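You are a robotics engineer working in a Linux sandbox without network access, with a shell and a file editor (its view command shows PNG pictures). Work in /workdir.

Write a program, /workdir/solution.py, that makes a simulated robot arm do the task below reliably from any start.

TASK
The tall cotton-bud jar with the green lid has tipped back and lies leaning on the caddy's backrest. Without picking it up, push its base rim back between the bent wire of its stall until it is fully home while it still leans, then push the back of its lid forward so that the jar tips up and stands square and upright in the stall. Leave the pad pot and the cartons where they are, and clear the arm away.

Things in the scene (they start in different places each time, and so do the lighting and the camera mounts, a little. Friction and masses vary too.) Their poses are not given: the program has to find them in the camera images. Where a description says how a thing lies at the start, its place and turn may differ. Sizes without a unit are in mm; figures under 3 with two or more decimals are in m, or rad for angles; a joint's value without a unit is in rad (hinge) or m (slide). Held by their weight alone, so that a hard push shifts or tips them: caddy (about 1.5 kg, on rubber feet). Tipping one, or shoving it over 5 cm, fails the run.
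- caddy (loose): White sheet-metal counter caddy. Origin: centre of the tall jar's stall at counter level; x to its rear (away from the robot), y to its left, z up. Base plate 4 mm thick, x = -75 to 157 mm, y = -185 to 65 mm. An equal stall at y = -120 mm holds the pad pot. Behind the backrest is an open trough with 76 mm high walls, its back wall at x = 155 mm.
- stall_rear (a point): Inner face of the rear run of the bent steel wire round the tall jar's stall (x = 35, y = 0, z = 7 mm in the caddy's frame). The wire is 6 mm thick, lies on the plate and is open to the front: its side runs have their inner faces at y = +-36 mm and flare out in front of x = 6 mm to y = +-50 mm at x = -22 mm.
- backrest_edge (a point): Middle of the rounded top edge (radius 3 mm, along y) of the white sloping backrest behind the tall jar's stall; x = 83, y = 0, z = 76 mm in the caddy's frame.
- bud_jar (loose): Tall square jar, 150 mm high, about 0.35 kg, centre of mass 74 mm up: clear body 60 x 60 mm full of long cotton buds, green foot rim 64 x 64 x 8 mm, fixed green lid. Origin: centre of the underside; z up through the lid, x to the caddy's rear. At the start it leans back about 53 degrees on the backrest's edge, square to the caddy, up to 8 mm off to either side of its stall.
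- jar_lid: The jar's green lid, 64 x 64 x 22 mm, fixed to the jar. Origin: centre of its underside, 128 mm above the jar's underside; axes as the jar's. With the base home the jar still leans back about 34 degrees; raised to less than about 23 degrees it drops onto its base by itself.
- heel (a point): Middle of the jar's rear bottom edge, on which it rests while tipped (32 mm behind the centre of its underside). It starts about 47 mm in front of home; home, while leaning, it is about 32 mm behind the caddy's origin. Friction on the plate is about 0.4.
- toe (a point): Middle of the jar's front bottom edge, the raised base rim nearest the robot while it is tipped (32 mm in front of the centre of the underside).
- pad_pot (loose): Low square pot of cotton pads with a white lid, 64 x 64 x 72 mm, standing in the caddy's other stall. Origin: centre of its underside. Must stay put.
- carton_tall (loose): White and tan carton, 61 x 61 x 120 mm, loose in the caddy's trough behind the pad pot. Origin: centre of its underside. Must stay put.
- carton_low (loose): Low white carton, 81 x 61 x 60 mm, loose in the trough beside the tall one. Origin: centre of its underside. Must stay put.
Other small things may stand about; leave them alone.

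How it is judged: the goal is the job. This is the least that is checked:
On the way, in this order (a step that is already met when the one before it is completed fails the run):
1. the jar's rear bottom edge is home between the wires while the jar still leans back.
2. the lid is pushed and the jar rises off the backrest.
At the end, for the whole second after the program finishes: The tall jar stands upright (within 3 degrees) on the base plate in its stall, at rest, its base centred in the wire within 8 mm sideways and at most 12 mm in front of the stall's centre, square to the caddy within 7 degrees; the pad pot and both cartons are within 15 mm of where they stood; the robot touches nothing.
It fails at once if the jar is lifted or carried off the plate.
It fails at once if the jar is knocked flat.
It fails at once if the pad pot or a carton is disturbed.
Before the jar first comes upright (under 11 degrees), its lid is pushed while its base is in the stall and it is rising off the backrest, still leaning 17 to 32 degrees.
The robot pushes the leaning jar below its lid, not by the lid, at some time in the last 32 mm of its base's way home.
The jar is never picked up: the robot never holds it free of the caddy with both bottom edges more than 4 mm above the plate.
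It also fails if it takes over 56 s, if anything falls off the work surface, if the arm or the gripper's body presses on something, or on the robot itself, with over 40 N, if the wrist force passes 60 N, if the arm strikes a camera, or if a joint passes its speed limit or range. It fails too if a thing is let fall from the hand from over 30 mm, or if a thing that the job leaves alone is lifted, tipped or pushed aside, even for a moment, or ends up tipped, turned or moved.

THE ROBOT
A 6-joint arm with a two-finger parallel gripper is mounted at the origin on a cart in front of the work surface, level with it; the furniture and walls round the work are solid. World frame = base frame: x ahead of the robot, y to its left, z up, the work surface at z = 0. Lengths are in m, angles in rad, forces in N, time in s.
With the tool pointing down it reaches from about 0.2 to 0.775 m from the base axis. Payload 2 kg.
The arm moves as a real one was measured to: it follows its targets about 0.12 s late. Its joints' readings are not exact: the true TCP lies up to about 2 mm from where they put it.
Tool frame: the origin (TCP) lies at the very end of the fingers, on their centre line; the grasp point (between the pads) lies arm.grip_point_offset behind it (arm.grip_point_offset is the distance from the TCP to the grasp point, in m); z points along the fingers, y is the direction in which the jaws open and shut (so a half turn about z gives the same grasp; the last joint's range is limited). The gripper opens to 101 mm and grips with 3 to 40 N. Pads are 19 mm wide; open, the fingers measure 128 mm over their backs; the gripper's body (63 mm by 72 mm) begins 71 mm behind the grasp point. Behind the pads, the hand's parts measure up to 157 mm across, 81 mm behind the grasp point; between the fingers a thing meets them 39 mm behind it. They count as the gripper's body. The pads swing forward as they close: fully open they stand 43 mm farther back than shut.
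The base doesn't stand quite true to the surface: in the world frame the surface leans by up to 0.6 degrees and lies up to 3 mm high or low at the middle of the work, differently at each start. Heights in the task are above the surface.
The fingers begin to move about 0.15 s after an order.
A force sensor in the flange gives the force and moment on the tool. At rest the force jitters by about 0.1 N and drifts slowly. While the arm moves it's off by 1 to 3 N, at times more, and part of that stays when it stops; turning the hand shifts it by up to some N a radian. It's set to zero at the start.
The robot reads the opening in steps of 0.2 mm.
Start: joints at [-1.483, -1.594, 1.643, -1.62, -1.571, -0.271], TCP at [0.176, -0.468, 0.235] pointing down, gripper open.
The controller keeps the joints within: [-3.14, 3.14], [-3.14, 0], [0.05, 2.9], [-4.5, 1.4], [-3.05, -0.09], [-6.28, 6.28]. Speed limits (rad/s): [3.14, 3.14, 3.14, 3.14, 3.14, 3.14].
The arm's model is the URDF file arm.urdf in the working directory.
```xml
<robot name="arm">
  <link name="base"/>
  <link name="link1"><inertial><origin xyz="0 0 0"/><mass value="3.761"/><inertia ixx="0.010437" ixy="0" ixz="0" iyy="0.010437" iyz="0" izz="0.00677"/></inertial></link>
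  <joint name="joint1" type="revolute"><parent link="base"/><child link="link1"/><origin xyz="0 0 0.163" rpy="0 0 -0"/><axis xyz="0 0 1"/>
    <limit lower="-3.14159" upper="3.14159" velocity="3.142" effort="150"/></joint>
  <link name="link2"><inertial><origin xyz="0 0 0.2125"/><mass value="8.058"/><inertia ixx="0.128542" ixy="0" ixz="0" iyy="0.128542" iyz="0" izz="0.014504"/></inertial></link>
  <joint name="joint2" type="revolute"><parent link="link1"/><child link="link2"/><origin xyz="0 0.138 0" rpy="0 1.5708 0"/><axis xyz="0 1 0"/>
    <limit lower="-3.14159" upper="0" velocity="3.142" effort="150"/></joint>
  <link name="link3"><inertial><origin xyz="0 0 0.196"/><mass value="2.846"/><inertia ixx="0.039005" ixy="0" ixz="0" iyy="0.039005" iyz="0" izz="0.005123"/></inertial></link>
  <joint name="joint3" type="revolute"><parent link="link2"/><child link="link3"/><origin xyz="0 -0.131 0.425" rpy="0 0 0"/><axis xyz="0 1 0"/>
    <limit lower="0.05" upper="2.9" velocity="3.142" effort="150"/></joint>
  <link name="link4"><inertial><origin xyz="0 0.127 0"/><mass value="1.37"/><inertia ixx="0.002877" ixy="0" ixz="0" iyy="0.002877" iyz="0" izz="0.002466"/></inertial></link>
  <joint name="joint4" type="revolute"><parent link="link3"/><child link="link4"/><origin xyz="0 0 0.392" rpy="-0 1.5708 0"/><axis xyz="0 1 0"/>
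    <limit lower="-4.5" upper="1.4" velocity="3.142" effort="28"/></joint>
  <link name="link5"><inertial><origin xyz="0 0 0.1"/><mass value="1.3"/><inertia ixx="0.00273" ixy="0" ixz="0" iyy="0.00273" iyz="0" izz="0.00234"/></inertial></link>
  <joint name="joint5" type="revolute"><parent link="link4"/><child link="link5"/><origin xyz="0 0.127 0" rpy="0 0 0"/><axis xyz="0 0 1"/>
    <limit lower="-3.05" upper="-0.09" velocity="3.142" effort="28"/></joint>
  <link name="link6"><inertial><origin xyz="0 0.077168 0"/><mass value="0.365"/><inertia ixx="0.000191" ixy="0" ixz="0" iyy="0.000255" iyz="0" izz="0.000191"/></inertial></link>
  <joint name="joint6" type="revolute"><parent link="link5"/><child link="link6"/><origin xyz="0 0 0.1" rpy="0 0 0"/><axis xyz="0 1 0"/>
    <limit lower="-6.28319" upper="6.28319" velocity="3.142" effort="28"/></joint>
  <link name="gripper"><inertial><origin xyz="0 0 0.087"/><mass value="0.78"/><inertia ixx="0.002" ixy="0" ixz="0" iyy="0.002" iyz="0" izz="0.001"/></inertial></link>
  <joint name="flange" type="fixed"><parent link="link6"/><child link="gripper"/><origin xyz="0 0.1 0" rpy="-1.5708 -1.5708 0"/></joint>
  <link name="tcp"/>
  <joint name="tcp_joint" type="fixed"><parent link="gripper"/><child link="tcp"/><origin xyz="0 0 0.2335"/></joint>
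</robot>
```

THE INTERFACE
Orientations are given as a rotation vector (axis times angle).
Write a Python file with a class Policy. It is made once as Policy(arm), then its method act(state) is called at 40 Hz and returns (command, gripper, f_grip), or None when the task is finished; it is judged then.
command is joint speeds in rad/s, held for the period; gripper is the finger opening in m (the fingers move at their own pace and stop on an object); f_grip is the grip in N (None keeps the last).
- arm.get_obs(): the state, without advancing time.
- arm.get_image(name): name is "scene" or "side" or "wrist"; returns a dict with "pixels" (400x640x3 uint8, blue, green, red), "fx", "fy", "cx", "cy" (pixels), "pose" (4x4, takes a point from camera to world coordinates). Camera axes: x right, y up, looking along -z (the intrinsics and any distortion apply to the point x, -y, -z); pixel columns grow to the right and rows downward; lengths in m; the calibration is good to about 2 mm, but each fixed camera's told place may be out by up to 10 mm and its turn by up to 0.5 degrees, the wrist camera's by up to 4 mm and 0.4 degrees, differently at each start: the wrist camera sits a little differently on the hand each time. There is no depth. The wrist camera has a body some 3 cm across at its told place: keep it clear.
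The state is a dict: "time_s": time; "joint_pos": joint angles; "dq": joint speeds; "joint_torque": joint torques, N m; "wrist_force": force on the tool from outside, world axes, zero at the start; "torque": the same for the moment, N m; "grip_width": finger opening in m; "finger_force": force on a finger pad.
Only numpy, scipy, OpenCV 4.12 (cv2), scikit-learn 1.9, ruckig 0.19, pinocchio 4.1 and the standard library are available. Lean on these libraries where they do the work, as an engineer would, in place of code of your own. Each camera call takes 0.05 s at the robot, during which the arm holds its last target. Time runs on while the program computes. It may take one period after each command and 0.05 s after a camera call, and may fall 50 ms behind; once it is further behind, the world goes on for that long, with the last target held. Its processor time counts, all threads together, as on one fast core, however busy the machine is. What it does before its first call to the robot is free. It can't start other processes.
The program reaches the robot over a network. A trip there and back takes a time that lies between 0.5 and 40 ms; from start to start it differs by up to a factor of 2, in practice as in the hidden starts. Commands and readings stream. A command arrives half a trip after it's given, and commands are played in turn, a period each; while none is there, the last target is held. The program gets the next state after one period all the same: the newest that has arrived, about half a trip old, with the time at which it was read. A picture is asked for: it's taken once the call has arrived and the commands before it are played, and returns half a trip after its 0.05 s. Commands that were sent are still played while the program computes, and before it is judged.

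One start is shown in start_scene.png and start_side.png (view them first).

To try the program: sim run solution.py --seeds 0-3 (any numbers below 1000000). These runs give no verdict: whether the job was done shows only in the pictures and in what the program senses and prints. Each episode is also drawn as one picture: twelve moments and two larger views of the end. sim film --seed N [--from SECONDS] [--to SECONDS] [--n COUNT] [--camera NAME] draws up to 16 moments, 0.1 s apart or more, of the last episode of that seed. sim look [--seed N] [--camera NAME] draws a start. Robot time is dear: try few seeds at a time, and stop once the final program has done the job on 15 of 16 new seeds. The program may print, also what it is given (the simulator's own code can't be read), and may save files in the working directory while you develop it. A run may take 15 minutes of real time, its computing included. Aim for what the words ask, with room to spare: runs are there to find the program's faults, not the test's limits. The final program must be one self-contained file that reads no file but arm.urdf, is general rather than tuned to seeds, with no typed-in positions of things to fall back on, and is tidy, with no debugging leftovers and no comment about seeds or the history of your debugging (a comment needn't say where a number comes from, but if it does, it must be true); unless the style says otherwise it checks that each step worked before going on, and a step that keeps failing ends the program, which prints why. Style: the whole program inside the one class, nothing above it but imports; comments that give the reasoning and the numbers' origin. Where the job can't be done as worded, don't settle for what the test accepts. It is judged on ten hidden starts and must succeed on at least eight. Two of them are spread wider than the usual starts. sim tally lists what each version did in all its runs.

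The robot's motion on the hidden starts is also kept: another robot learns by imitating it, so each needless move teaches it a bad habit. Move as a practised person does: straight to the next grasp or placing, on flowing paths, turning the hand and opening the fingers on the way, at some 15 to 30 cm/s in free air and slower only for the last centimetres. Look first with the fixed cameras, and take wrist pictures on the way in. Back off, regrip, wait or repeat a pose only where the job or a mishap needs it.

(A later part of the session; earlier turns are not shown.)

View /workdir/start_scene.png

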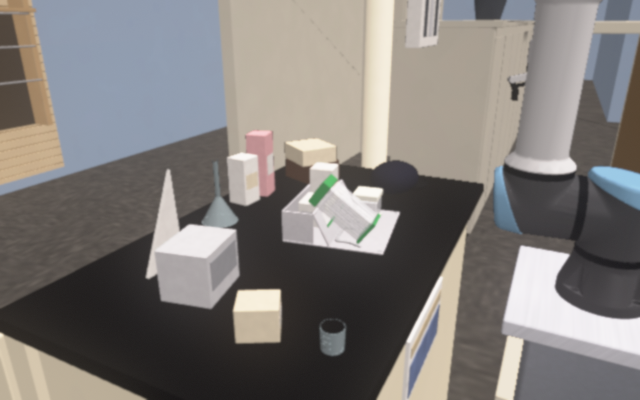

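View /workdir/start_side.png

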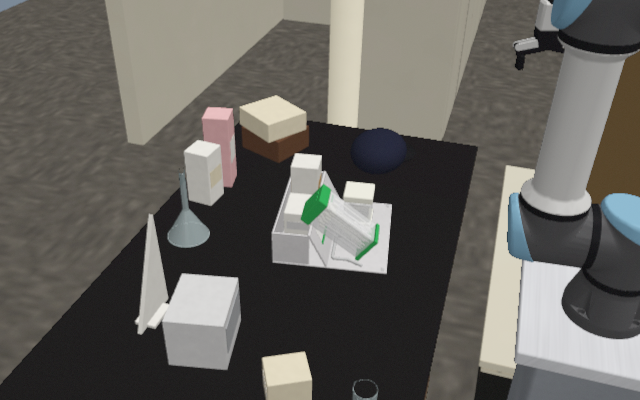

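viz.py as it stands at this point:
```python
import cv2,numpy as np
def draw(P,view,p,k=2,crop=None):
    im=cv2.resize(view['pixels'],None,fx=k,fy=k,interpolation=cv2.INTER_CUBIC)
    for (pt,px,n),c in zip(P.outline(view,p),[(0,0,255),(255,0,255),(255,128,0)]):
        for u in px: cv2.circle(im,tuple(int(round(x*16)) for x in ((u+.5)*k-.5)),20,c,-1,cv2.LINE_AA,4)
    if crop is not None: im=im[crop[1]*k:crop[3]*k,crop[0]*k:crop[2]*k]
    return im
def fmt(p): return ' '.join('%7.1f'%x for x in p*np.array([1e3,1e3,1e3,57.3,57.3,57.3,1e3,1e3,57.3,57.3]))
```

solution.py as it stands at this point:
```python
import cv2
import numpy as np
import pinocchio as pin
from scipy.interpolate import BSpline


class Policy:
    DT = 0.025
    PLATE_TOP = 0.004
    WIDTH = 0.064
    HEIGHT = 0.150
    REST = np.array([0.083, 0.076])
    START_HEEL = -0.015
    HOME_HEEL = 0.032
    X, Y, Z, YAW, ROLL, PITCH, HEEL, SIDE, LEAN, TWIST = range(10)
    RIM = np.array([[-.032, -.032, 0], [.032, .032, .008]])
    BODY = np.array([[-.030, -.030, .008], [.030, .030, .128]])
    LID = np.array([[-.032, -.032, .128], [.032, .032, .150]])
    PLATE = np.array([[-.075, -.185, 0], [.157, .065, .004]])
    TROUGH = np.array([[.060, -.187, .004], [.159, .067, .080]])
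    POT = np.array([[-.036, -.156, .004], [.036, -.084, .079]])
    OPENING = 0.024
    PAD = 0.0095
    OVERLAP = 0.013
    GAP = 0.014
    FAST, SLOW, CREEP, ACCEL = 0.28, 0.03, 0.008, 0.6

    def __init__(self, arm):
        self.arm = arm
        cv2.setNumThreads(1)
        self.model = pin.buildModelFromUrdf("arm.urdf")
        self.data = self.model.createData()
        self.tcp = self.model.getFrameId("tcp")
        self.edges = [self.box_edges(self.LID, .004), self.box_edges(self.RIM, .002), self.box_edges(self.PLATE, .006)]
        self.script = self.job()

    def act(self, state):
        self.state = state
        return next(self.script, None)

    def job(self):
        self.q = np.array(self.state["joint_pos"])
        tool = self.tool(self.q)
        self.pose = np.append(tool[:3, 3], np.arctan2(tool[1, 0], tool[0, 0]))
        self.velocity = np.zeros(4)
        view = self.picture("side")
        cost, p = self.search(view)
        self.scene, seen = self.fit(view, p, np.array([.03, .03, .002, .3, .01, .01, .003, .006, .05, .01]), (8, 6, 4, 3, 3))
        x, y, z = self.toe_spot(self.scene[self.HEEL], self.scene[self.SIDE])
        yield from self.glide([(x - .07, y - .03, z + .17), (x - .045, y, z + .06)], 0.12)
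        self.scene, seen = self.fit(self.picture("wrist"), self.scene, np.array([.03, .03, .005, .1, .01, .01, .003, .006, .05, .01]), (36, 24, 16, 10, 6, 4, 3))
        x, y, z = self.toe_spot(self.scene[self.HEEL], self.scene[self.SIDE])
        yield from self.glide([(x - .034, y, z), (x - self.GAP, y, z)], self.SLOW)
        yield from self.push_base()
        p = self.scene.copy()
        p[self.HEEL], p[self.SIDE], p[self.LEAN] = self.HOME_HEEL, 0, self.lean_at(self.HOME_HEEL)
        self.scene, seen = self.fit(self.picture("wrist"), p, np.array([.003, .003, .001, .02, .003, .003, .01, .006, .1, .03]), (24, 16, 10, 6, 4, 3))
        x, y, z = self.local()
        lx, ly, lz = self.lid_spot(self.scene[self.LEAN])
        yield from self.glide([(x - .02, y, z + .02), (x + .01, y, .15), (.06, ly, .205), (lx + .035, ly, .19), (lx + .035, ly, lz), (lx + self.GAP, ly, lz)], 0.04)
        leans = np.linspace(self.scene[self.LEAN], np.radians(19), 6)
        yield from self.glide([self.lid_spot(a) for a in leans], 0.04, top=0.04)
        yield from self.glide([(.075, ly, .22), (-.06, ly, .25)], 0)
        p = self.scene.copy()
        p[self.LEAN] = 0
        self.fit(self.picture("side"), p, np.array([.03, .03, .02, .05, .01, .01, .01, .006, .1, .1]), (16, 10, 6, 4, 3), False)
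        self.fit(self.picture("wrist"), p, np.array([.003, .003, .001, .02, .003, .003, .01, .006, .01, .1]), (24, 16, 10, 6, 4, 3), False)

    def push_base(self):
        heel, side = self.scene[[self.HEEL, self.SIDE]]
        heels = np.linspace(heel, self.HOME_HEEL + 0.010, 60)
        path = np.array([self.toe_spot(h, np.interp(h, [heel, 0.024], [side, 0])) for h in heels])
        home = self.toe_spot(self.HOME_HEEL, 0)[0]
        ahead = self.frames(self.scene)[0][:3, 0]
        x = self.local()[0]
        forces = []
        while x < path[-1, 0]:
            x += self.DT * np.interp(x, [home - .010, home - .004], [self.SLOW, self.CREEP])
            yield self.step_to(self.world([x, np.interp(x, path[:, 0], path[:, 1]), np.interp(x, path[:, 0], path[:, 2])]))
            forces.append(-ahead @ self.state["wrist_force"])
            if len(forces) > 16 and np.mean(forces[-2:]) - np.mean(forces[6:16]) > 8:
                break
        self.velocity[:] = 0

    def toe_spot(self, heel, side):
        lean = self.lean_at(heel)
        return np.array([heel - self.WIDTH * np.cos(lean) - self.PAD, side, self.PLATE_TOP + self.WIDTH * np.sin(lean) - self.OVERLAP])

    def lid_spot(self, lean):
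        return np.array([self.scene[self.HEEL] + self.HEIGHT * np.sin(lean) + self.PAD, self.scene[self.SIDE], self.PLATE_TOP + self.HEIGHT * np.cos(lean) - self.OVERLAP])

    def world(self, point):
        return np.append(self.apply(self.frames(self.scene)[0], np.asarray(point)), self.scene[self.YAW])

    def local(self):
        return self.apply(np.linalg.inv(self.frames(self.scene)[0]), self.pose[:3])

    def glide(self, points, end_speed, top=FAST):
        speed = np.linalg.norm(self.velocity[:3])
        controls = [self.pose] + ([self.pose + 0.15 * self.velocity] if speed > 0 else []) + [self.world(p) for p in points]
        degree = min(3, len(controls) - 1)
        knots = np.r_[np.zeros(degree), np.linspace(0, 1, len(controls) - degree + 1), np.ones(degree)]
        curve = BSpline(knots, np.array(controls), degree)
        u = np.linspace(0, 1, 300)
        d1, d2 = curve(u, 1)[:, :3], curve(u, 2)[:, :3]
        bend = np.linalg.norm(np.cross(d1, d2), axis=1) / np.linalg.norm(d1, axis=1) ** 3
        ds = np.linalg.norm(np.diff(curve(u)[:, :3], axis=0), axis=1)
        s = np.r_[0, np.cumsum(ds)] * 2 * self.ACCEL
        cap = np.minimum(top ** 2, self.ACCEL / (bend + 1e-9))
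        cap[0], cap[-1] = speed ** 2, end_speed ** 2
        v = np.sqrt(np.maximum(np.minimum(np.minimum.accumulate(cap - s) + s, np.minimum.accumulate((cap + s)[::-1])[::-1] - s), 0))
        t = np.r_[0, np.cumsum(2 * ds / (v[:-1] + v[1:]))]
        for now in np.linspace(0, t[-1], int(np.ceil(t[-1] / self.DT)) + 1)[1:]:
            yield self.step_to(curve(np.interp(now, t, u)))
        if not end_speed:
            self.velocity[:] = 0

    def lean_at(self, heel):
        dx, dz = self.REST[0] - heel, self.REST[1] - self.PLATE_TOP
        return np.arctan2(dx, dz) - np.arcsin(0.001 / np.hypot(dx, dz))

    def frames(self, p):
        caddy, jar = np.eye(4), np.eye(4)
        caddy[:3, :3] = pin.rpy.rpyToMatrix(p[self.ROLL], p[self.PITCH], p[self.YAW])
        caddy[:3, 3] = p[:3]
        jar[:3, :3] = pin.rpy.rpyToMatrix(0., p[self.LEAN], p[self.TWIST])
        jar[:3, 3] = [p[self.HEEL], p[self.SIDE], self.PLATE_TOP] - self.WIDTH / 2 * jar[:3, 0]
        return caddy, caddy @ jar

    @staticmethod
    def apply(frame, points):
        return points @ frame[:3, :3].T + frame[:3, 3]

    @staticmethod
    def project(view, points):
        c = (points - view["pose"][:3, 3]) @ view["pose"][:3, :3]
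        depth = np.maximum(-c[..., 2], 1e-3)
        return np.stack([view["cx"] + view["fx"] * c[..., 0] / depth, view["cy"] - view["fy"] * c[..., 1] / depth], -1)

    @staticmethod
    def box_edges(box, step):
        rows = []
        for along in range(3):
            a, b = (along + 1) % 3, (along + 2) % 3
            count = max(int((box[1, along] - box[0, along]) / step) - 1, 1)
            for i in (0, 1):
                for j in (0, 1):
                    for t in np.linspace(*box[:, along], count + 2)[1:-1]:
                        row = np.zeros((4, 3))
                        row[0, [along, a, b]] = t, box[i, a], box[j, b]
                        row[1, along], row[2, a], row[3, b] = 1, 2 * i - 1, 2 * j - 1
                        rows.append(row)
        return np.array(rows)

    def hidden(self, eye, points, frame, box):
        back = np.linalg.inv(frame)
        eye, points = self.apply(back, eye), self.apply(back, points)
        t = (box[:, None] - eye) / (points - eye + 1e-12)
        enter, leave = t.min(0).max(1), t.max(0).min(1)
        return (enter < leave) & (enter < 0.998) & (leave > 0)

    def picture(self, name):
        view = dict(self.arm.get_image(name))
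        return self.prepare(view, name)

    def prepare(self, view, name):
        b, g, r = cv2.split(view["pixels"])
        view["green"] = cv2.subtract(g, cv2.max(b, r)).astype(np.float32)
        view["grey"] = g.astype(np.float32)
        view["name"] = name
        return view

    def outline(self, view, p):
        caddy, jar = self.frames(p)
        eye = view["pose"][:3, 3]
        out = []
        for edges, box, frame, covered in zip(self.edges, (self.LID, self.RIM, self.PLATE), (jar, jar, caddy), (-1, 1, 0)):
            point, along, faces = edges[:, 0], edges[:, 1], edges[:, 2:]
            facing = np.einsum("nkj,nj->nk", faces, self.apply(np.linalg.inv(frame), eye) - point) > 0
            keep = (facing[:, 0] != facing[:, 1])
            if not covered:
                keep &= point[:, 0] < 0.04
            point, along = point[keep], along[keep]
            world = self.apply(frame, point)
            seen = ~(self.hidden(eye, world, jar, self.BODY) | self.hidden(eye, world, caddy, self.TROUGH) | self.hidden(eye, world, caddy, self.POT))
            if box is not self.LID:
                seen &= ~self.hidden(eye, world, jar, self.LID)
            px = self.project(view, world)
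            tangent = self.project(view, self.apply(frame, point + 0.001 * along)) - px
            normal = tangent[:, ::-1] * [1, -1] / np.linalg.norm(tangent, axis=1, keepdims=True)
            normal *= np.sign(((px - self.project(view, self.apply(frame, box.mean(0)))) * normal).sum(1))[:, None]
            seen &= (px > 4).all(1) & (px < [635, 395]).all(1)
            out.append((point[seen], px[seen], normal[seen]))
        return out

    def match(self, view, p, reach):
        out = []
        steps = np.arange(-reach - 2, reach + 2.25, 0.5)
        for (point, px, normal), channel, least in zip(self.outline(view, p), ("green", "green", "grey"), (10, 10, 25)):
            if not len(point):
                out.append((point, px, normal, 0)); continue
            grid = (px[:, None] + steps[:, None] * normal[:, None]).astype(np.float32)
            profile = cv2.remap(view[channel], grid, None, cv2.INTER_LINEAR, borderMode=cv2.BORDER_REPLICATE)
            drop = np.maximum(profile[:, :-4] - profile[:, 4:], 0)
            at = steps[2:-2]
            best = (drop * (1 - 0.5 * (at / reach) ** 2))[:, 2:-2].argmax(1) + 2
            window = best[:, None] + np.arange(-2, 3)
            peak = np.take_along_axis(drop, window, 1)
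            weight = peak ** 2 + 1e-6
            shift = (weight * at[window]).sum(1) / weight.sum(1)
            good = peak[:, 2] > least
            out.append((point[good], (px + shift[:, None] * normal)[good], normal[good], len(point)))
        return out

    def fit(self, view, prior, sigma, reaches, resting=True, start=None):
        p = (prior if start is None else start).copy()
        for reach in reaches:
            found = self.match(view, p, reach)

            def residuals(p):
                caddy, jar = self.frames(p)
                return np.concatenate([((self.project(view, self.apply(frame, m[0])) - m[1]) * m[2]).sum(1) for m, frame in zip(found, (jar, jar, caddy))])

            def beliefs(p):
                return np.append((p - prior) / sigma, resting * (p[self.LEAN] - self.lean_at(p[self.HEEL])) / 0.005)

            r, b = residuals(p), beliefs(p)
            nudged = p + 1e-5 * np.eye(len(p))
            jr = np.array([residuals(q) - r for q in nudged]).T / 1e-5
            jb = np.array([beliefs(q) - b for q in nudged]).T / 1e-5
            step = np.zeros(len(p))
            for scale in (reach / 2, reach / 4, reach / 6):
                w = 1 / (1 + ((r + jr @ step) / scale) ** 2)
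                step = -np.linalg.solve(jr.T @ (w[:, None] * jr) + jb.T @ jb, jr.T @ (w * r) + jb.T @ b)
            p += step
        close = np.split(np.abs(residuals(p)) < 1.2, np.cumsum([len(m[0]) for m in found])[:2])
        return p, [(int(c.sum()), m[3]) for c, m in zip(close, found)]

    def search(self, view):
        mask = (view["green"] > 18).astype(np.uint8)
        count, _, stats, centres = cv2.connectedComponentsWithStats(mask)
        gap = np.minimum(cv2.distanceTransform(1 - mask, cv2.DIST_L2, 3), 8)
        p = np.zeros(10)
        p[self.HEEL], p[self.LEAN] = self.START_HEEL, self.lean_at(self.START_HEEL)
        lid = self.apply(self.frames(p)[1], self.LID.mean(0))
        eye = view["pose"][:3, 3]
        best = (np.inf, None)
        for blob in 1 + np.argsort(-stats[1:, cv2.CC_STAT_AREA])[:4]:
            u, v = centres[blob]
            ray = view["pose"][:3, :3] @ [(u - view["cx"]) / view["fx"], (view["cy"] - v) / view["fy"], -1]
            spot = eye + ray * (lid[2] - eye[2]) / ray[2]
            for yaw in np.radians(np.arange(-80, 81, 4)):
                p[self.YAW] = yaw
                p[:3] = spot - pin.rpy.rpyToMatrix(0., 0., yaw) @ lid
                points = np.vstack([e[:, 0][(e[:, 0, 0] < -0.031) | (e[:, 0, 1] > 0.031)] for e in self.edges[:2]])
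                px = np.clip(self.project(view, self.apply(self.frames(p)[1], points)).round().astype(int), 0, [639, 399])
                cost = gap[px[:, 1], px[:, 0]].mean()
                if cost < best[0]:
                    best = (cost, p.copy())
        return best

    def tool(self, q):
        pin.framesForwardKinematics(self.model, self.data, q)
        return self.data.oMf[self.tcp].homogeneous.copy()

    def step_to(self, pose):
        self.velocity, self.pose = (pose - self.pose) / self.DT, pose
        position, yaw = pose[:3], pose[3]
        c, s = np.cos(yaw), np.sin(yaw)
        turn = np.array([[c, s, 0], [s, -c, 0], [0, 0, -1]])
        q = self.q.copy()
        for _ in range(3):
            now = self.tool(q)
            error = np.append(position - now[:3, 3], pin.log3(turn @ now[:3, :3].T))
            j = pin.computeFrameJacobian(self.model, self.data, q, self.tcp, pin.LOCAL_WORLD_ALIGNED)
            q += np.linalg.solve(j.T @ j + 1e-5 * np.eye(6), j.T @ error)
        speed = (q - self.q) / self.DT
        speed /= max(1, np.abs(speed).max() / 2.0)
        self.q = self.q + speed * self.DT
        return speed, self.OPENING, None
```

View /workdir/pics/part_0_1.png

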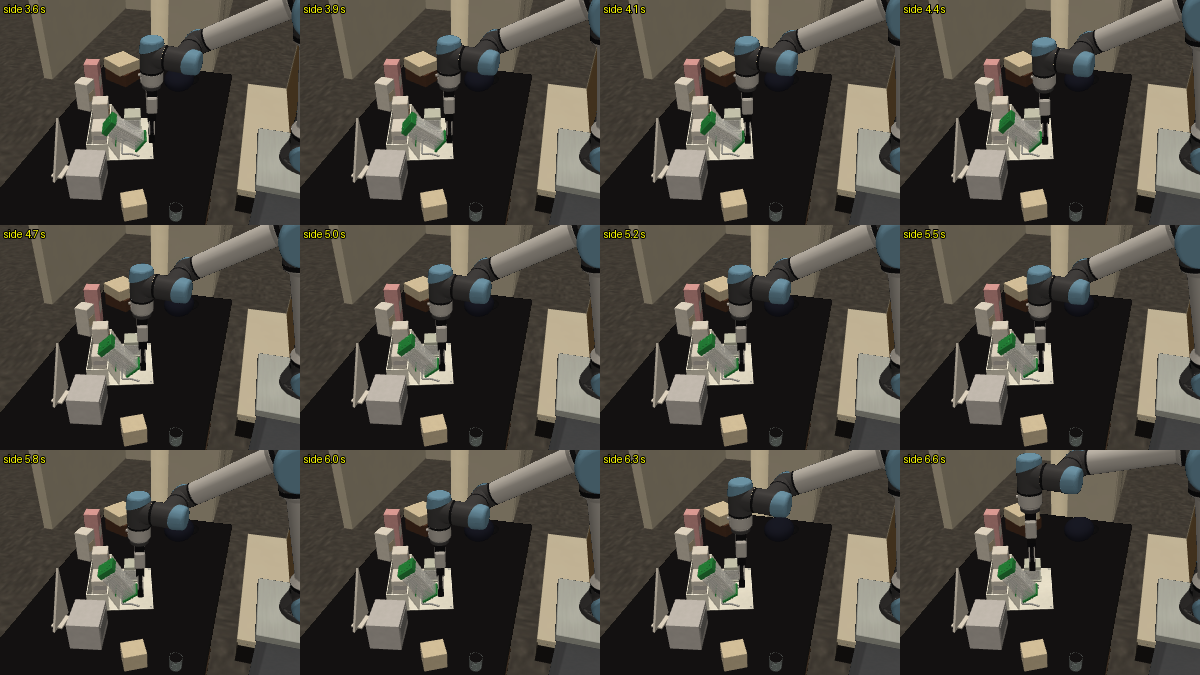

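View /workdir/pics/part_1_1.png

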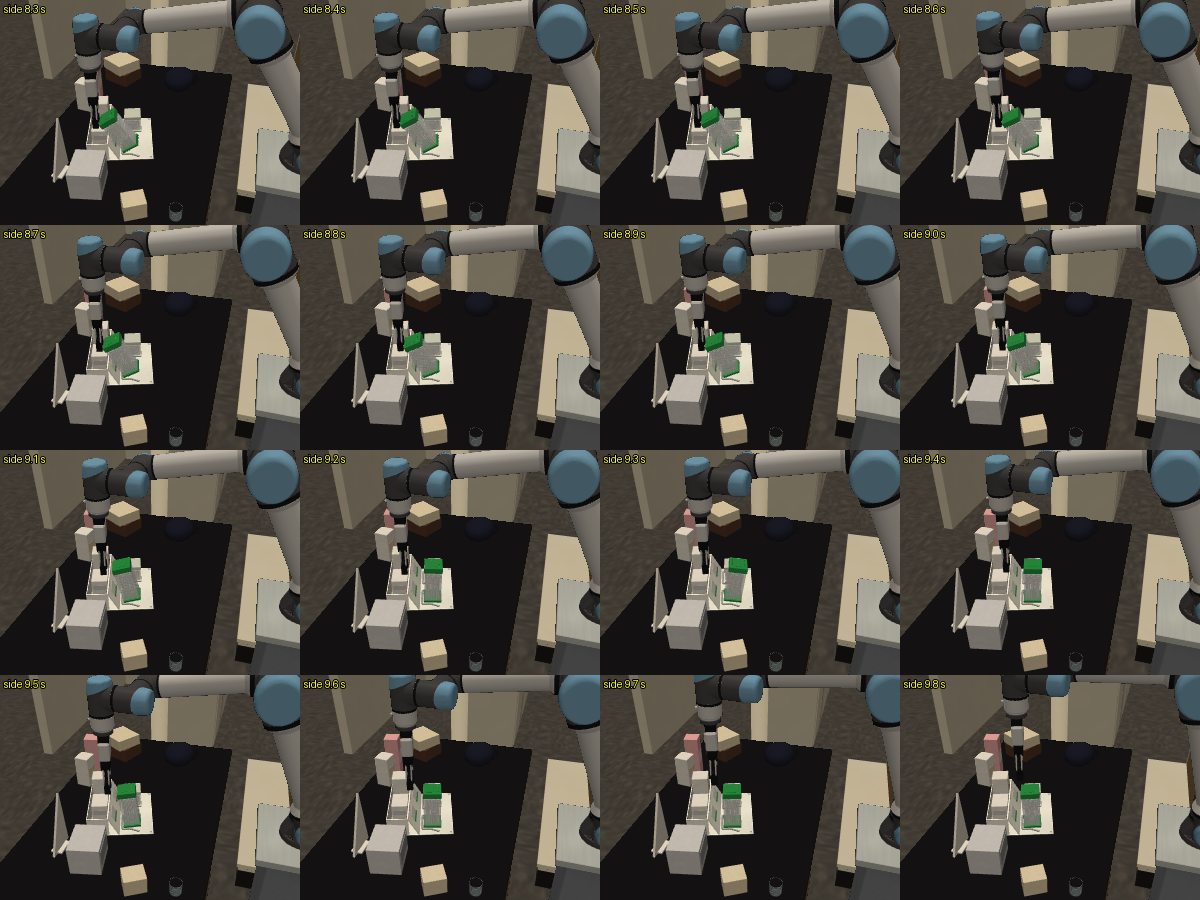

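```bash
cd /workdir; cat > solution.py <<'E'
import cv2
import numpy as np
import pinocchio as pin
from scipy.interpolate import BSpline


class Policy:
    """Slide the leaning jar's base home, then tip the jar upright by its lid.

    A fixed camera finds the caddy roughly and the wrist camera refines that on the way in, both by
    fitting the known outlines of the green lid, the green rim and the white plate. The hand points
    straight down throughout, square to the caddy, and pushes with the edges of its two fingers.
    Units are m, rad, s and N; points are in the caddy's frame unless said otherwise.
    """

    DT = 0.025
    TRIES = 3

    # Sizes from the task's description.
    PLATE_TOP = 0.004
    WIDTH, HEIGHT = 0.064, 0.150
    BACKREST_X, BACKREST_Z = 0.083, 0.076
    START_HEEL, HOME_HEEL = -0.015, 0.032
    # Boxes as (low corner, high corner): three in the jar's frame, three in the caddy's.
    RIM = np.array([[-0.032, -0.032, 0.000], [0.032, 0.032, 0.008]])
    BODY = np.array([[-0.030, -0.030, 0.008], [0.030, 0.030, 0.128]])
    LID = np.array([[-0.032, -0.032, 0.128], [0.032, 0.032, 0.150]])
    PLATE = np.array([[-0.075, -0.185, 0.000], [0.157, 0.065, 0.004]])
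    # These two only mask what they hide, so they are drawn a little large.
    TROUGH = np.array([[0.060, -0.187, 0.004], [0.159, 0.067, 0.080]])
    POT = np.array([[-0.036, -0.156, 0.004], [0.036, -0.084, 0.079]])

    # A scene is ten numbers: the caddy's pose in the world, then the jar on its plate (the heel's
    # x and y, the lean backward and the twist about the vertical).
    X, Y, Z, YAW, ROLL, PITCH, HEEL, SIDE, LEAN, TWIST = range(10)
    # How far a fit may be expected to depart from its guess. The caddy's share is mostly the
    # cameras' calibration: some 20 mm for a fixed camera at over a metre, and 0.6 degrees of slope.
    FIXED_SPREAD = np.array([0.03, 0.03, 0.02, 0.2, 0.01, 0.01, 0.01, 0.006, 0.1, 0.05])
    WRIST_SPREAD = np.array([0.03, 0.03, 0.005, 0.1, 0.01, 0.01, 0.005, 0.006, 0.1, 0.02])
    # How far (pixels) edges are sought from the model's outline in the successive rounds of a fit.
    FIXED_REACH = (14, 10, 6, 4, 3, 3)
    WRIST_REACH = (32, 24, 16, 10, 6, 4, 3)

    # With this gap the fingers span about 51 mm of the jar's 64: two contacts keep it square.
    OPENING = 0.024
    PAD = 0.0095     # half the pads' width: from the TCP to the edge that pushes
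    OVERLAP = 0.013  # the TCP runs this far below the pushed edge, about twice the worst height error
    GAP = 0.014      # a push starts this far short of the jar, for the same reason
    FAST, NEAR, LID_SPEED, BASE_SPEED, CREEP = 0.28, 0.15, 0.04, 0.03, 0.009
    ACCEL = 0.6
    # Sliding the jar takes 2 to 4 N (measured); against the wire the force climbs some 7 N a mm.
    HOME_RISE, JAM_FORCE = 2.5, 10.0

    def __init__(self, arm):
        self.arm = arm
        cv2.setNumThreads(1)
        self.model = pin.buildModelFromUrdf("arm.urdf")
        self.data = self.model.createData()
        self.tcp = self.model.getFrameId("tcp")
        self.lid_edges = self.box_edges(self.LID, 0.004)
        self.rim_edges = self.box_edges(self.RIM, 0.002)
        # Only the plate's front part shows as an outline; the backrest and trough cover the rest.
        edges = self.box_edges(self.PLATE, 0.006)
        self.plate_edges = edges[edges[:, 0, 0] < 0.04]
        self.state = self.scene = None
        self.q = self.pose = None  # the last target: as joints, and as the TCP's world x, y, z, yaw
        self.velocity = np.zeros(4)
        self.script = self.run()

    def act(self, state):
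        self.state = state
        return next(self.script, None)

    # ---------------------------------------------------------------- the job
    # Each step is a generator that yields one command a period; RuntimeError gives the job up.

    def run(self):
        self.q = np.array(self.state["joint_pos"], float)
        tool = self.tool(self.q)
        self.pose = np.append(tool[:3, 3], np.arctan2(tool[1, 0], tool[0, 0]))
        try:
            self.locate()
            for attempt in range(self.TRIES):
                if not self.is_home():
                    yield from self.approach_base()
                    yield from self.seat_base()
                # The jar tips over at atan(32 / 74) = 23.4 degrees. Each degree past that covers
                # 2.4 mm of error, and a repeat goes further.
                yield from self.push_lid(np.radians(20 - 3 * attempt))
                yield from self.clear_away()
                if self.check_upright():
                    return
            raise RuntimeError(f"the jar still leans after {self.TRIES} pushes on its lid")
        except RuntimeError as reason:
            print("Stopped:", reason)
            if self.scene is not None and self.local()[2] < self.HEIGHT:
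                yield from self.clear_away()

    def locate(self):
        """Find the caddy from afar. The side camera is the sharper and steeper, so it goes first."""
        for name in ("side", "scene"):
            view = self.picture(name)
            scene = self.recognise(view, self.search(view))
            if scene is not None:
                # One view tells distance poorly: slide the fit along the sight line to the counter.
                ray = scene[:3] - view["pose"][:3, 3]
                scene[:3] -= ray * scene[self.Z] / ray[2]
                self.scene = scene
                return
        raise RuntimeError("neither fixed camera shows the jar leaning in the caddy")

    def approach_base(self):
        """Swing in above the counter's clutter, take a wrist picture, and curve down to the toe."""
        x, y, z = self.toe_spot(*self.scene[[self.HEEL, self.SIDE]])
        # From here the wrist camera sees the rim and three edges of the plate, and the fingers are
        # clear of the jar whatever the fixed camera's error.
        lookout = (x - 0.045, y, z + 0.06)
        yield from self.glide([(x - 0.07, y - 0.03, z + 0.17), lookout], self.NEAR)
        # The fixed cameras' error lies mostly along their sight lines, near the world's y.
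        shifts = [(0, 0), (0, 0.025), (0, -0.025), (0.02, 0), (-0.02, 0)]
        guesses = [self.scene + np.pad(shift, (0, 8)) for shift in shifts]
        for _ in range(self.TRIES):
            scene = self.recognise(self.picture("wrist"), guesses)
            if scene is not None:
                break
            yield from self.hold(0.2)
        else:
            raise RuntimeError("the wrist camera does not show the jar's rim on the plate")
        self.scene = scene
        x, y, z = self.toe_spot(*self.scene[[self.HEEL, self.SIDE]])
        yield from self.glide([(x - 0.034, y, z), (x - self.GAP, y, z)], self.BASE_SPEED, self.NEAR)

    def seat_base(self):
        """Push the base until a picture shows it home; if it sticks, let go and push afresh."""
        for attempt in range(self.TRIES):
            if attempt:
                spot = self.toe_spot(*self.scene[[self.HEEL, self.SIDE]])
                yield from self.glide([spot - [self.GAP, 0, 0]], 0, self.NEAR)
            heel = yield from self.push_base()
            self.observe(("wrist", "side"), [self.with_jar(heel + d) for d in (0, -0.005, 0.005, -0.012)])
            if self.is_home():
                return
        short = 1000 * (self.HOME_HEEL - self.scene[self.HEEL])
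        raise RuntimeError(f"the base is not home after {self.TRIES} pushes ({short:.0f} mm short)")

    def push_base(self):
        """Push the toe until the heel meets the wire; return where the heel should then be.

        The toe sinks 15 mm as the jar rides up the backrest. The fingers sink with it, or their
        friction would lift the heel. They also steer the jar to the middle of the stall, so that
        it enters with its 4 mm of play on either side and need not scrape along the flared wire.
        """
        heel, side = self.scene[[self.HEEL, self.SIDE]]
        heels = np.linspace(heel, self.HOME_HEEL + 0.012, 60)  # overrun to cover the camera's error
        sides = np.interp(heels, [heel, max(heel + 0.005, self.HOME_HEEL - 0.008)], [side, 0])
        xs, ys, zs = np.array([self.toe_spot(h, s) for h, s in zip(heels, sides)]).T
        home = self.toe_spot(self.HOME_HEEL, 0)[0]
        rearward = self.frames(self.scene)[0][:3, 0]
        x, forces = self.local()[0], []
        while x < xs[-1]:
            # The arm runs on for 0.12 s after a stop, so the last millimetres are crept.
            x += self.DT * np.interp(x, [home - 0.008, home - 0.002], [self.BASE_SPEED, self.CREEP])
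            yield self.step_to(self.world((x, np.interp(x, xs, ys), np.interp(x, xs, zs))))
            forces.append(-rearward @ self.state["wrist_force"])
            if len(forces) < 20:
                continue
            # The sensor's zero wanders, so only changes count: from the free run-up for a jam,
            # and from the last half second of sliding for the wire.
            now = np.mean(forces[-2:])
            sliding = x > xs[0] + 0.015 and x > home - 0.008
            if now - np.median(forces[4:14]) > self.JAM_FORCE:
                break
            if sliding and now - np.median(forces[-20:-4]) > self.HOME_RISE:
                break
        self.velocity = np.zeros(4)
        return min(np.interp(x, xs, heels), self.HOME_HEEL)

    def push_lid(self, last_lean):
        """Arc over the jar, come down behind the lid and follow its top rear edge forward."""
        here = self.local()
        x, y, z = self.lid_spot(self.scene[self.LEAN])
        rise = []
        if here[2] < self.HEIGHT:
            rise = [here + [-0.02, 0, 0.02], (here[0] + 0.01, y, self.HEIGHT)]
        # The lid's highest edge is about 164 mm up and 60 mm in front of the pushed one; this
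        # curve passes some 30 mm above it.
        over = [(x - 0.065, y, 0.205), (x + 0.032, y, 0.19), (x + 0.032, y, z), (x + self.GAP, y, z)]
        yield from self.glide(rise + over, self.LID_SPEED)
        # Slowly, so that the jar drops onto its base with hardly more than its own energy.
        arc = [self.lid_spot(lean) for lean in np.linspace(self.scene[self.LEAN], last_lean, 6)]
        yield from self.glide(arc, self.LID_SPEED, self.LID_SPEED)

    def clear_away(self):
        """Rise well over the 154 mm of the standing jar and withdraw to the robot's side."""
        x, y, _ = self.local()
        yield from self.glide([(x - 0.02, y, 0.23), (min(x - 0.04, -0.13), y, 0.25)], 0)
        yield from self.hold(0.1)

    def is_home(self):
        # 2.5 mm is a few times the scatter of the wrist camera's fits.
        return self.scene[self.HEEL] > self.HOME_HEEL - 0.0025 and abs(self.scene[self.SIDE]) < 0.006

    def check_upright(self):
        """True if the jar stands properly in its stall, False if it is back on the backrest."""
        guesses = [self.with_jar(self.HOME_HEEL + d, 0.0) for d in (0, -0.012)]
        guesses += [self.with_jar(self.HOME_HEEL + d) for d in (0, -0.02)]
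        for _ in range(self.TRIES):
            self.observe(("side", "scene"), guesses)
            heel, side, lean, twist = self.scene[self.HEEL:]
            if lean > np.radians(25):
                return False
            ahead = self.WIDTH / 2 - heel
            # The limits are the task's.
            if abs(lean) < np.radians(3) and abs(twist) < np.radians(7) and abs(side) < 0.008 and ahead < 0.012:
                print("Done: the jar stands upright in its stall.")
                return True
            yield from self.hold(0.5)  # it may still be rocking
        raise RuntimeError(
            f"the jar is up but not in place: lean {np.degrees(lean):.1f} deg, twist "
            f"{np.degrees(twist):.1f} deg, {1000 * ahead:.0f} mm forward, {1000 * side:.0f} mm aside")

    # ---------------------------------------------------------------- geometry

    def lean_at(self, heel):
        """The lean of a jar that rests on the backrest with its heel at this x."""
        dx, dz = self.BACKREST_X - heel, self.BACKREST_Z - self.PLATE_TOP
        # The 1 mm is the edge's 3 mm radius less the 2 mm by which the rim stands out of the body.
        return np.arctan2(dx, dz) - np.arcsin(0.001 / np.hypot(dx, dz))

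    def with_jar(self, heel, lean=None):
        """The scene with the jar square in line with its stall; on the backrest if no lean is given."""
        return np.r_[self.scene[:self.HEEL], heel, 0, self.lean_at(heel) if lean is None else lean, 0]

    def toe_spot(self, heel, side):
        """Where the TCP is when the fingers touch the toe."""
        lean = self.lean_at(heel)
        return np.array([heel - self.WIDTH * np.cos(lean) - self.PAD, side,
                         self.PLATE_TOP + self.WIDTH * np.sin(lean) - self.OVERLAP])

    def lid_spot(self, lean):
        """Where the TCP is when the fingers touch the lid's top rear edge."""
        return np.array([self.scene[self.HEEL] + self.HEIGHT * np.sin(lean) + self.PAD, self.scene[self.SIDE],
                         self.PLATE_TOP + self.HEIGHT * np.cos(lean) - self.OVERLAP])

    def frames(self, scene):
        """The caddy's and the jar's frames in the world."""
        caddy, jar = np.eye(4), np.eye(4)
        caddy[:3, :3] = pin.rpy.rpyToMatrix(scene[self.ROLL], scene[self.PITCH], scene[self.YAW])
        caddy[:3, 3] = scene[:3]
        jar[:3, :3] = pin.rpy.rpyToMatrix(0.0, scene[self.LEAN], scene[self.TWIST])
        jar[:3, 3] = [scene[self.HEEL], scene[self.SIDE], self.PLATE_TOP] - self.WIDTH / 2 * jar[:3, 0]
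        return caddy, caddy @ jar

    @staticmethod
    def apply(frame, points):
        return points @ frame[:3, :3].T + frame[:3, 3]

    def world(self, point):
        """The hand's pose with the TCP at this point and the wrist camera to the caddy's rear."""
        return np.append(self.apply(self.frames(self.scene)[0], np.asarray(point)), self.scene[self.YAW])

    def local(self):
        """The TCP's last target in the caddy's frame."""
        return self.apply(np.linalg.inv(self.frames(self.scene)[0]), self.pose[:3])

    # ---------------------------------------------------------------- vision

    def picture(self, name):
        view = dict(self.arm.get_image(name), name=name)
        blue, green, red = cv2.split(view["pixels"])
        # Green's excess over the other channels is near zero on white and black in any light.
        view["green"] = cv2.subtract(green, cv2.max(blue, red)).astype(np.float32)
        view["grey"] = green.astype(np.float32)
        return view

    def observe(self, cameras, guesses):
        """Update the jar's place from the first of these cameras that shows it."""
        for name in cameras:
            scene = self.recognise(self.picture(name), guesses)
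            if scene is not None:
                # A fixed camera is good for the jar on the plate, but not for the plate in the world.
                first = self.X if name == "wrist" else self.HEEL
                self.scene[first:] = scene[first:]
                return
        raise RuntimeError("the jar is not seen where the push should have left it")

    def search(self, view):
        """Guess scenes from scratch: try each large green patch as the lid, at every turn."""
        mask = (view["green"] > 18).astype(np.uint8)
        _, _, stats, centres = cv2.connectedComponentsWithStats(mask)
        gap = np.minimum(cv2.distanceTransform(1 - mask, cv2.DIST_L2, 3), 8)
        scene = np.zeros(10)
        scene[[self.HEEL, self.LEAN]] = self.START_HEEL, self.lean_at(self.START_HEEL)
        jar = self.frames(scene)[1]
        lid = self.apply(jar, self.LID.mean(0))
        # The fixed cameras stand to the left, so they see the jar's front and left faces.
        points = np.vstack([self.lid_edges[:, 0], self.rim_edges[::2, 0]])
        points = self.apply(jar, points[(points[:, 0] < -0.031) | (points[:, 1] > 0.031)]) - lid
        eye, limit = view["pose"][:3, 3], np.array(mask.shape[::-1]) - 1
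        ranked = []
        for u, v in centres[1 + np.argsort(-stats[1:, cv2.CC_STAT_AREA])[:4]]:
            ray = view["pose"][:3, :3] @ [(u - view["cx"]) / view["fx"], (view["cy"] - v) / view["fy"], -1]
            spot = eye + ray * (lid[2] - eye[2]) / ray[2]
            for yaw in np.radians(np.arange(-80, 81, 5)):
                turn = pin.rpy.rpyToMatrix(0.0, 0.0, yaw)
                px = np.clip(self.project(view, spot + points @ turn.T).round().astype(int), 0, limit)
                ranked.append((gap[px[:, 1], px[:, 0]].mean(), np.r_[spot - turn @ lid, yaw, scene[self.ROLL:]]))
        return [guess for _, guess in sorted(ranked, key=lambda entry: entry[0])[:5]]

    def recognise(self, view, guesses):
        """The first fit from these guesses that the picture bears out, or None."""
        for guess in guesses:
            scene, (lid, rim, plate) = self.fit(view, guess)
            # The fingers or the clutter may hide much of the plate, but little of the jar.
            if rim > 0.7 and plate > 0.45 and (lid > 0.7 or view["name"] == "wrist"):
                return scene
        return None

    def fit(self, view, guess):
        """Pull the model's outline onto the picture's edges (Gauss-Newton with Cauchy weights).

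        Returns the scene and the shares of the lid's, rim's and plate's outlines that lie on edges.
        """
        wrist = view["name"] == "wrist"
        spread = self.WRIST_SPREAD if wrist else self.FIXED_SPREAD
        resting = guess[self.LEAN] > 0

        def misfit(scene, matches):
            caddy, jar = self.frames(scene)
            return np.concatenate([((self.project(view, self.apply(frame, points)) - edge) * normal).sum(1)
                                   for (points, edge, normal, _), frame in zip(matches, (jar, jar, caddy))])

        def surprise(scene):
            off_backrest = resting * (scene[self.LEAN] - self.lean_at(scene[self.HEEL]))
            return np.append((scene - guess) / spread, off_backrest / 0.005)

        scene, delta = guess.copy(), 1e-5
        for reach in self.WRIST_REACH if wrist else self.FIXED_REACH:
            matches = self.match(view, scene, reach)
            r, b = misfit(scene, matches), surprise(scene)
            nudged = scene + delta * np.eye(len(scene))
            jr = np.array([misfit(s, matches) - r for s in nudged]).T / delta
            jb = np.array([surprise(s) - b for s in nudged]).T / delta
            step = np.zeros(len(scene))
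            for scale in (reach / 2, reach / 4, reach / 6):
                w = 1 / (1 + ((r + jr @ step) / scale) ** 2)
                step = -np.linalg.solve(jr.T @ (w[:, None] * jr) + jb.T @ jb, jr.T @ (w * r) + jb.T @ b)
            scene += step
        close = np.split(np.abs(misfit(scene, matches)) < 1.5, np.cumsum([len(m[0]) for m in matches])[:2])
        # A part with under 15 points in view is too little evidence to score in full.
        return scene, [hits.sum() / max(m[3], 15) for hits, m in zip(close, matches)]

    def match(self, view, scene, reach):
        """For lid, rim and plate: model points, edges found for them, normals, and how many were sought."""
        steps = np.arange(-reach - 2, reach + 2.25, 0.5)
        at = steps[2:-2]
        matches = []
        for (points, px, normal), channel in zip(self.outline(view, scene), ("green", "green", "grey")):
            if not len(points):
                matches.append((points, px, normal, 0))
                continue
            grid = (px[:, None] + steps[:, None] * normal[:, None]).astype(np.float32)
            profile = cv2.remap(view[channel], grid, None, cv2.INTER_LINEAR, borderMode=cv2.BORDER_REPLICATE)
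            # Going outward, green gives way to colourless, and the white plate to the dark counter.
            drop = np.maximum(profile[:, :-4] - profile[:, 4:], 0)
            best = (drop * (1 - 0.5 * (at / reach) ** 2))[:, 2:-2].argmax(1) + 2
            window = best[:, None] + np.arange(-2, 3)
            peak = np.take_along_axis(drop, window, 1)
            shift = np.average(at[window], axis=1, weights=peak ** 2 + 1e-6)
            good = peak[:, 2] > (10 if channel == "green" else 25)  # well above the pixels' noise
            matches.append((points[good], (px + shift[:, None] * normal)[good], normal[good], len(points)))
        return matches

    def outline(self, view, scene):
        """For lid, rim and plate: the silhouette's points in view, their pixels and outward normals."""
        caddy, jar = self.frames(scene)
        eye, size = view["pose"][:3, 3], np.array(view["grey"].shape[::-1])
        blockers = ((self.BODY, jar), (self.LID, jar), (self.TROUGH, caddy), (self.POT, caddy))
        parts = ((self.lid_edges, self.LID, jar), (self.rim_edges, self.RIM, jar),
                 (self.plate_edges, self.PLATE, caddy))
        outlines = []
        for edges, box, frame in parts:
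            # An edge is on the silhouette if just one of its two faces is turned to the camera.
            sight = self.apply(np.linalg.inv(frame), eye) - edges[:, 0]
            facing = np.einsum("nkj,nj->nk", edges[:, 2:], sight) > 0
            edges = edges[facing[:, 0] != facing[:, 1]]
            points = self.apply(frame, edges[:, 0])
            px = self.project(view, points)
            tangent = self.project(view, self.apply(frame, edges[:, 0] + 0.001 * edges[:, 1])) - px
            normal = tangent[:, ::-1] * [1, -1] / (np.linalg.norm(tangent, axis=1, keepdims=True) + 1e-9)
            outward = px - self.project(view, self.apply(frame, box.mean(0)))
            normal *= np.sign((outward * normal).sum(1))[:, None]
            seen = ((px > 4) & (px < size - 5)).all(1)
            for other, its_frame in blockers:
                if other is not box:
                    seen &= ~self.hidden(eye, points, other, its_frame)
            outlines.append((edges[seen, 0], px[seen], normal[seen]))
        return outlines

    def hidden(self, eye, points, box, frame):
        """Whether the box cuts the line from the eye to each of these world points (slab test)."""
        back = np.linalg.inv(frame)
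        eye, points = self.apply(back, eye), self.apply(back, points)
        t = (box[:, None] - eye) / (points - eye + 1e-12)
        enter, leave = t.min(0).max(1), t.max(0).min(1)
        return (enter < leave) & (enter < 1) & (leave > 0)

    @staticmethod
    def project(view, points):
        c = (points - view["pose"][:3, 3]) @ view["pose"][:3, :3]
        depth = np.maximum(-c[..., 2], 1e-3)
        return np.stack([view["cx"] + view["fx"] * c[..., 0] / depth,
                         view["cy"] - view["fy"] * c[..., 1] / depth], -1)

    @staticmethod
    def box_edges(box, spacing):
        """Samples along a box's twelve edges, each as (point, direction, its two faces' normals)."""
        samples = []
        for along in range(3):
            a, b = (along + 1) % 3, (along + 2) % 3
            count = max(round((box[1, along] - box[0, along]) / spacing), 2)
            for i, j in np.ndindex(2, 2):
                for t in np.linspace(*box[:, along], count + 1)[1:-1]:
                    sample = np.zeros((4, 3))
                    sample[0, [along, a, b]] = t, box[i, a], box[j, b]
                    sample[1, along], sample[2, a], sample[3, b] = 1, 2 * i - 1, 2 * j - 1
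                    samples.append(sample)
        return np.array(samples)

    # ---------------------------------------------------------------- motion

    def glide(self, points, end_speed, top_speed=FAST):
        """Follow a B-spline to the last point; the others shape it. It starts at the present velocity."""
        speed = np.linalg.norm(self.velocity[:3])
        lead = [self.pose + 0.1 * self.velocity] if speed > 0 else []
        controls = np.array([self.pose] + lead + [self.world(point) for point in points])
        degree = min(3, len(controls) - 1)
        knots = np.pad(np.linspace(0, 1, len(controls) - degree + 1), degree, mode="edge")
        curve = BSpline(knots, controls, degree)
        u = np.linspace(0, 1, 300)
        first, second = curve(u, 1)[:, :3], curve(u, 2)[:, :3]
        bend = np.linalg.norm(np.cross(first, second), axis=1) / (np.linalg.norm(first, axis=1) ** 3 + 1e-15)
        lengths = np.linalg.norm(np.diff(curve(u)[:, :3], axis=0), axis=1)
        # Squared speed: capped in bends, and changing by at most 2 a s over a distance s.
        cap = np.minimum(top_speed ** 2, self.ACCEL / (bend + 1e-9))
        cap[0], cap[-1] = speed ** 2, end_speed ** 2
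        gain = 2 * self.ACCEL * np.r_[0, np.cumsum(lengths)]
        rising = np.minimum.accumulate(cap - gain) + gain
        falling = np.minimum.accumulate((cap + gain)[::-1])[::-1] - gain
        v = np.sqrt(np.maximum(np.minimum(rising, falling), 1e-12))
        times = np.r_[0, np.cumsum(2 * lengths / (v[:-1] + v[1:]))]
        for t in np.linspace(0, times[-1], int(np.ceil(times[-1] / self.DT)) + 1)[1:]:
            yield self.step_to(curve(np.interp(t, times, u)))
        if not end_speed:
            self.velocity = np.zeros(4)

    def hold(self, seconds):
        for _ in range(round(seconds / self.DT)):
            yield self.step_to(self.pose)

    def step_to(self, pose):
        """The command that moves the joints' target to this pose, pointing down, in one period."""
        self.velocity, self.pose = (pose - self.pose) / self.DT, pose
        turn = pin.rpy.rpyToMatrix(np.pi, 0.0, pose[3])
        q = self.q.copy()
        for _ in range(3):
            tool = self.tool(q)
            error = np.append(pose[:3] - tool[:3, 3], pin.log3(turn @ tool[:3, :3].T))
            jacobian = pin.computeFrameJacobian(self.model, self.data, q, self.tcp, pin.LOCAL_WORLD_ALIGNED)
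            q += np.linalg.solve(jacobian.T @ jacobian + 1e-4 * np.eye(6), jacobian.T @ error)
        q = np.clip(q, self.model.lowerPositionLimit + 0.05, self.model.upperPositionLimit - 0.05)
        speed = (q - self.q) / self.DT
        speed /= max(1.0, np.abs(speed).max() / 2.0)  # well under the joints' 3.14 rad/s
        self.q = self.q + speed * self.DT
        return speed, self.OPENING, None

    def tool(self, q):
        pin.framesForwardKinematics(self.model, self.data, q)
        return self.data.oMf[self.tcp].homogeneous.copy()
E
sed -i 's/if self.check_upright():/if (yield from self.check_upright()):/' solution.py
sed -i "s/,r\[1:\],/,np.round(r[1],2),/" patch.py
cat > t4.py <<'E'
# offline vision tests: look pictures with an approximate camera pose; wrist capture range
import pickle,glob,time,cv2,numpy as np,subprocess
from solution import Policy
from viz import *
class A:
    def get_image(s,n): return s.v
a=A();P=Policy(a)
base=pickle.load(open('data/s0.pkl','rb'))['side']
for f in sorted(glob.glob('data/side_*.png')):
    if f in('data/side_1.png','data/side_2.png'): continue
    a.v=dict(base,pixels=cv2.imread(f));t=time.time();v=P.picture('side');g=P.search(v)
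    s,q=P.fit(v,g[0]);print(f,fmt(s),np.round(q,2),P.recognise(v,g) is not None)
rng=np.random.default_rng(0)
for f in sorted(glob.glob('data/r_*'))[:2]:
    F=pickle.load(open(f,'rb'))['F'];a.v=F[1][0];true=F[1][1][0];v=P.picture('wrist');ok=bad=no=0
    for i in range(100):
        g=true+rng.uniform(-1,1,10)*[.025,.04,.006,.05,.015,.015,.003,.004,.01,.01]
        s=P.recognise(v,[g+np.pad(x,(0,8)) for x in [(0, 0), (0, 0.025), (0, -0.025), (0.02, 0), (-0.02, 0)]])
        if s is None:no+=1
        elif np.abs(P.frames(s)[1][:3,3]-P.frames(true)[1][:3,3]).max()<.003: ok+=1
        else: bad+=1;print(fmt(s-true))
    print(ok,bad,no)
    # after-push picture: wrong guesses must not be accepted as such
    a.v=F[2][0];P.scene=true.copy();v=P.picture('wrist')
    for h in(.032,.029,.026,.02,.01): s,q=P.fit(v,P.with_jar(h));print(h,fmt(s),np.round(q,2))
    a.v=F[3][0];v=P.picture('side')
    for g in(P.with_jar(.032,0.),P.with_jar(.02,0.),P.with_jar(.032)): s,q=P.fit(v,g);print(fmt(s),np.round(q,2))
E
python3 t4.py
```

```text
data/side_0.png   473.6   -41.0   -16.8     7.1     0.4     0.5   -14.3     4.8    53.2    -1.5 [1. 1. 1.] True
data/side_10.png   561.1   -19.6     3.4   -14.0     0.8    -0.1   -13.6     5.5    52.8    -0.2 [1. 1. 1.] True
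data/side_11.png   464.8    10.5    -0.2    10.7     0.1     1.3   -14.4    -1.6    53.4    -1.6 [1. 1. 1.] True
data/side_12.png   563.3   -39.7     7.4     8.1    -0.1     0.3   -14.7     5.3    53.3    -1.0 [1. 1. 1.] True
data/side_13.png   526.0    60.7    -5.8   -16.1     1.1    -0.1   -14.1    -5.1    53.0    -0.2 [1. 1. 1.] True
data/side_14.png   507.4    -1.6    -3.1   -21.9     0.5     0.0   -14.0     5.7    53.0    -0.0 [1. 1. 1.] True
data/side_15.png   597.6   119.0    -7.5   -14.9    -0.0     0.1   -13.8    -4.1    52.9    -0.1 [1.   1.   0.97] True
data/side_16.png   543.0   136.1     5.8   -10.9     0.1     0.8   -13.8     6.8    53.1     0.1 [1. 1. 1.] True
data/side_17.png   558.5   -49.2   -17.9    12.8     0.8     0.0   -14.3    -0.7    53.1    -1.9 [1. 1. 1.] True
data/side_18.png   590.3    35.9    -9.0   -18.8    -0.7     0.7   -13.9    -5.1    53.1    -0.0 [1. 1. 1.] True
data/side_19.png   560.9   -31.8    13.4    -6.1    -0.2     0.1   -14.2    -7.4    53.1    -0.7 [1. 1. 1.] True
data/side_20.png   578.1   -65.4    23.0    -6.2    -0.8     0.3   -14.5    -2.2    53.2    -0.5 [1. 1. 1.] True
data/side_21.png   584.4   -98.4     1.9   -18.1    -0.9    -0.2   -14.4     1.0    52.9     0.7 [1. 1. 1.] True
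data/side_22.png   586.9    53.7   -11.8   -19.8     0.5     0.3   -13.5     3.0    52.9     0.2 [1. 1. 1.] True
data/side_23.png   493.1  -103.7     3.4    -1.2    -0.7     1.0   -14.2    -6.1    53.3    -0.9 [1. 1. 1.] True
data/side_3.png   582.6     7.2   -10.3   -20.6     0.1     0.4   -14.6     6.1    53.1     1.2 [1. 1. 1.] True
data/side_4.png   596.1    74.0   -13.2    17.7    -0.1     1.2   -13.9    -2.1    53.2    -1.5 [1. 1. 1.] True
data/side_5.png   587.6    26.1   -12.5   -17.6    -0.7     0.7   -13.6     2.6    53.0     0.0 [1. 1. 1.] True
data/side_6.png   505.5   -61.8     7.1    -0.4    -0.0     0.1   -14.4    -1.8    53.1    -1.0 [1. 1. 1.] True
data/side_7.png   593.9   -93.0   -31.6   -19.8     1.0    -0.4   -14.2    -1.5    52.9     0.5 [1. 1. 1.] True
data/side_8.png   475.6     9.1    18.2    -8.6    -0.5     1.1   -14.5    -1.7    53.3    -0.9 [1. 1. 1.] True
data/side_9.png   483.8   -52.5    10.6    -7.3    -0.4     0.4   -14.8     1.9    53.3    -1.0 [1. 1. 1.] True
96 0 4
0.032   592.2    93.1    -2.5    18.2    -0.1     1.2    31.8    -0.5    34.8    -0.1 [1.   1.   0.71]
0.029   592.2    93.1    -2.5    18.2    -0.1     1.2    31.8    -0.5    34.8    -0.1 [1.   1.   0.71]
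0.026   592.2    93.1    -2.5    18.2    -0.1     1.2    31.8    -0.5    34.8    -0.1 [1.   1.   0.71]
0.02   592.2    93.1    -2.5    18.2    -0.2     1.2    31.8    -0.5    34.8    -0.1 [1.   1.   0.71]
0.01   591.1    93.0    -3.4    18.2    -0.2     0.7    10.3     1.2    44.7    -0.1 [1.   0.   0.69]
  595.1    77.2   -10.1    17.8    -0.2     0.7    32.8    -1.7     0.2    -0.5 [1. 1. 1.]
  595.1    77.5    -9.9    17.8    -0.1     0.7    32.8    -1.6     0.2    -0.5 [1.   0.99 1.  ]
  601.4    51.1   -33.0    18.2    -1.3    -0.2    20.1    12.4    40.2     0.4 [0.21 0.35 1.  ]
100 0 0
0.032   589.3     1.1     1.9   -19.3     0.5     0.6    31.8     0.4    34.9     0.0 [1.   1.   0.67]
0.029   589.3     1.1     1.8   -19.3     0.5     0.6    31.8     0.4    34.9     0.0 [1.   1.   0.67]
0.026   589.3     1.1     1.8   -19.3     0.5     0.6    31.8     0.4    34.9     0.0 [1.   1.   0.67]
0.02   589.3     1.1     1.8   -19.3     0.5     0.6    31.8     0.4    34.9     0.0 [1.   1.   0.67]
0.01   589.0     1.2     2.4   -19.3     0.4    -0.2    10.4     1.7    44.7     0.0 [0.94 0.   0.67]
  594.6   -12.7   -24.3   -19.6    -0.0    -0.0    34.0    -0.4     0.9     0.1 [0.97 1.   1.  ]
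  594.7   -12.7   -24.3   -19.6    -0.0    -0.0    33.9    -0.4     1.0     0.1 [0.97 1.   1.  ]
  590.7     1.2   -12.4   -19.3     0.2    -0.2    25.9     3.9    37.9     0.5 [0.   0.13 1.  ]
```

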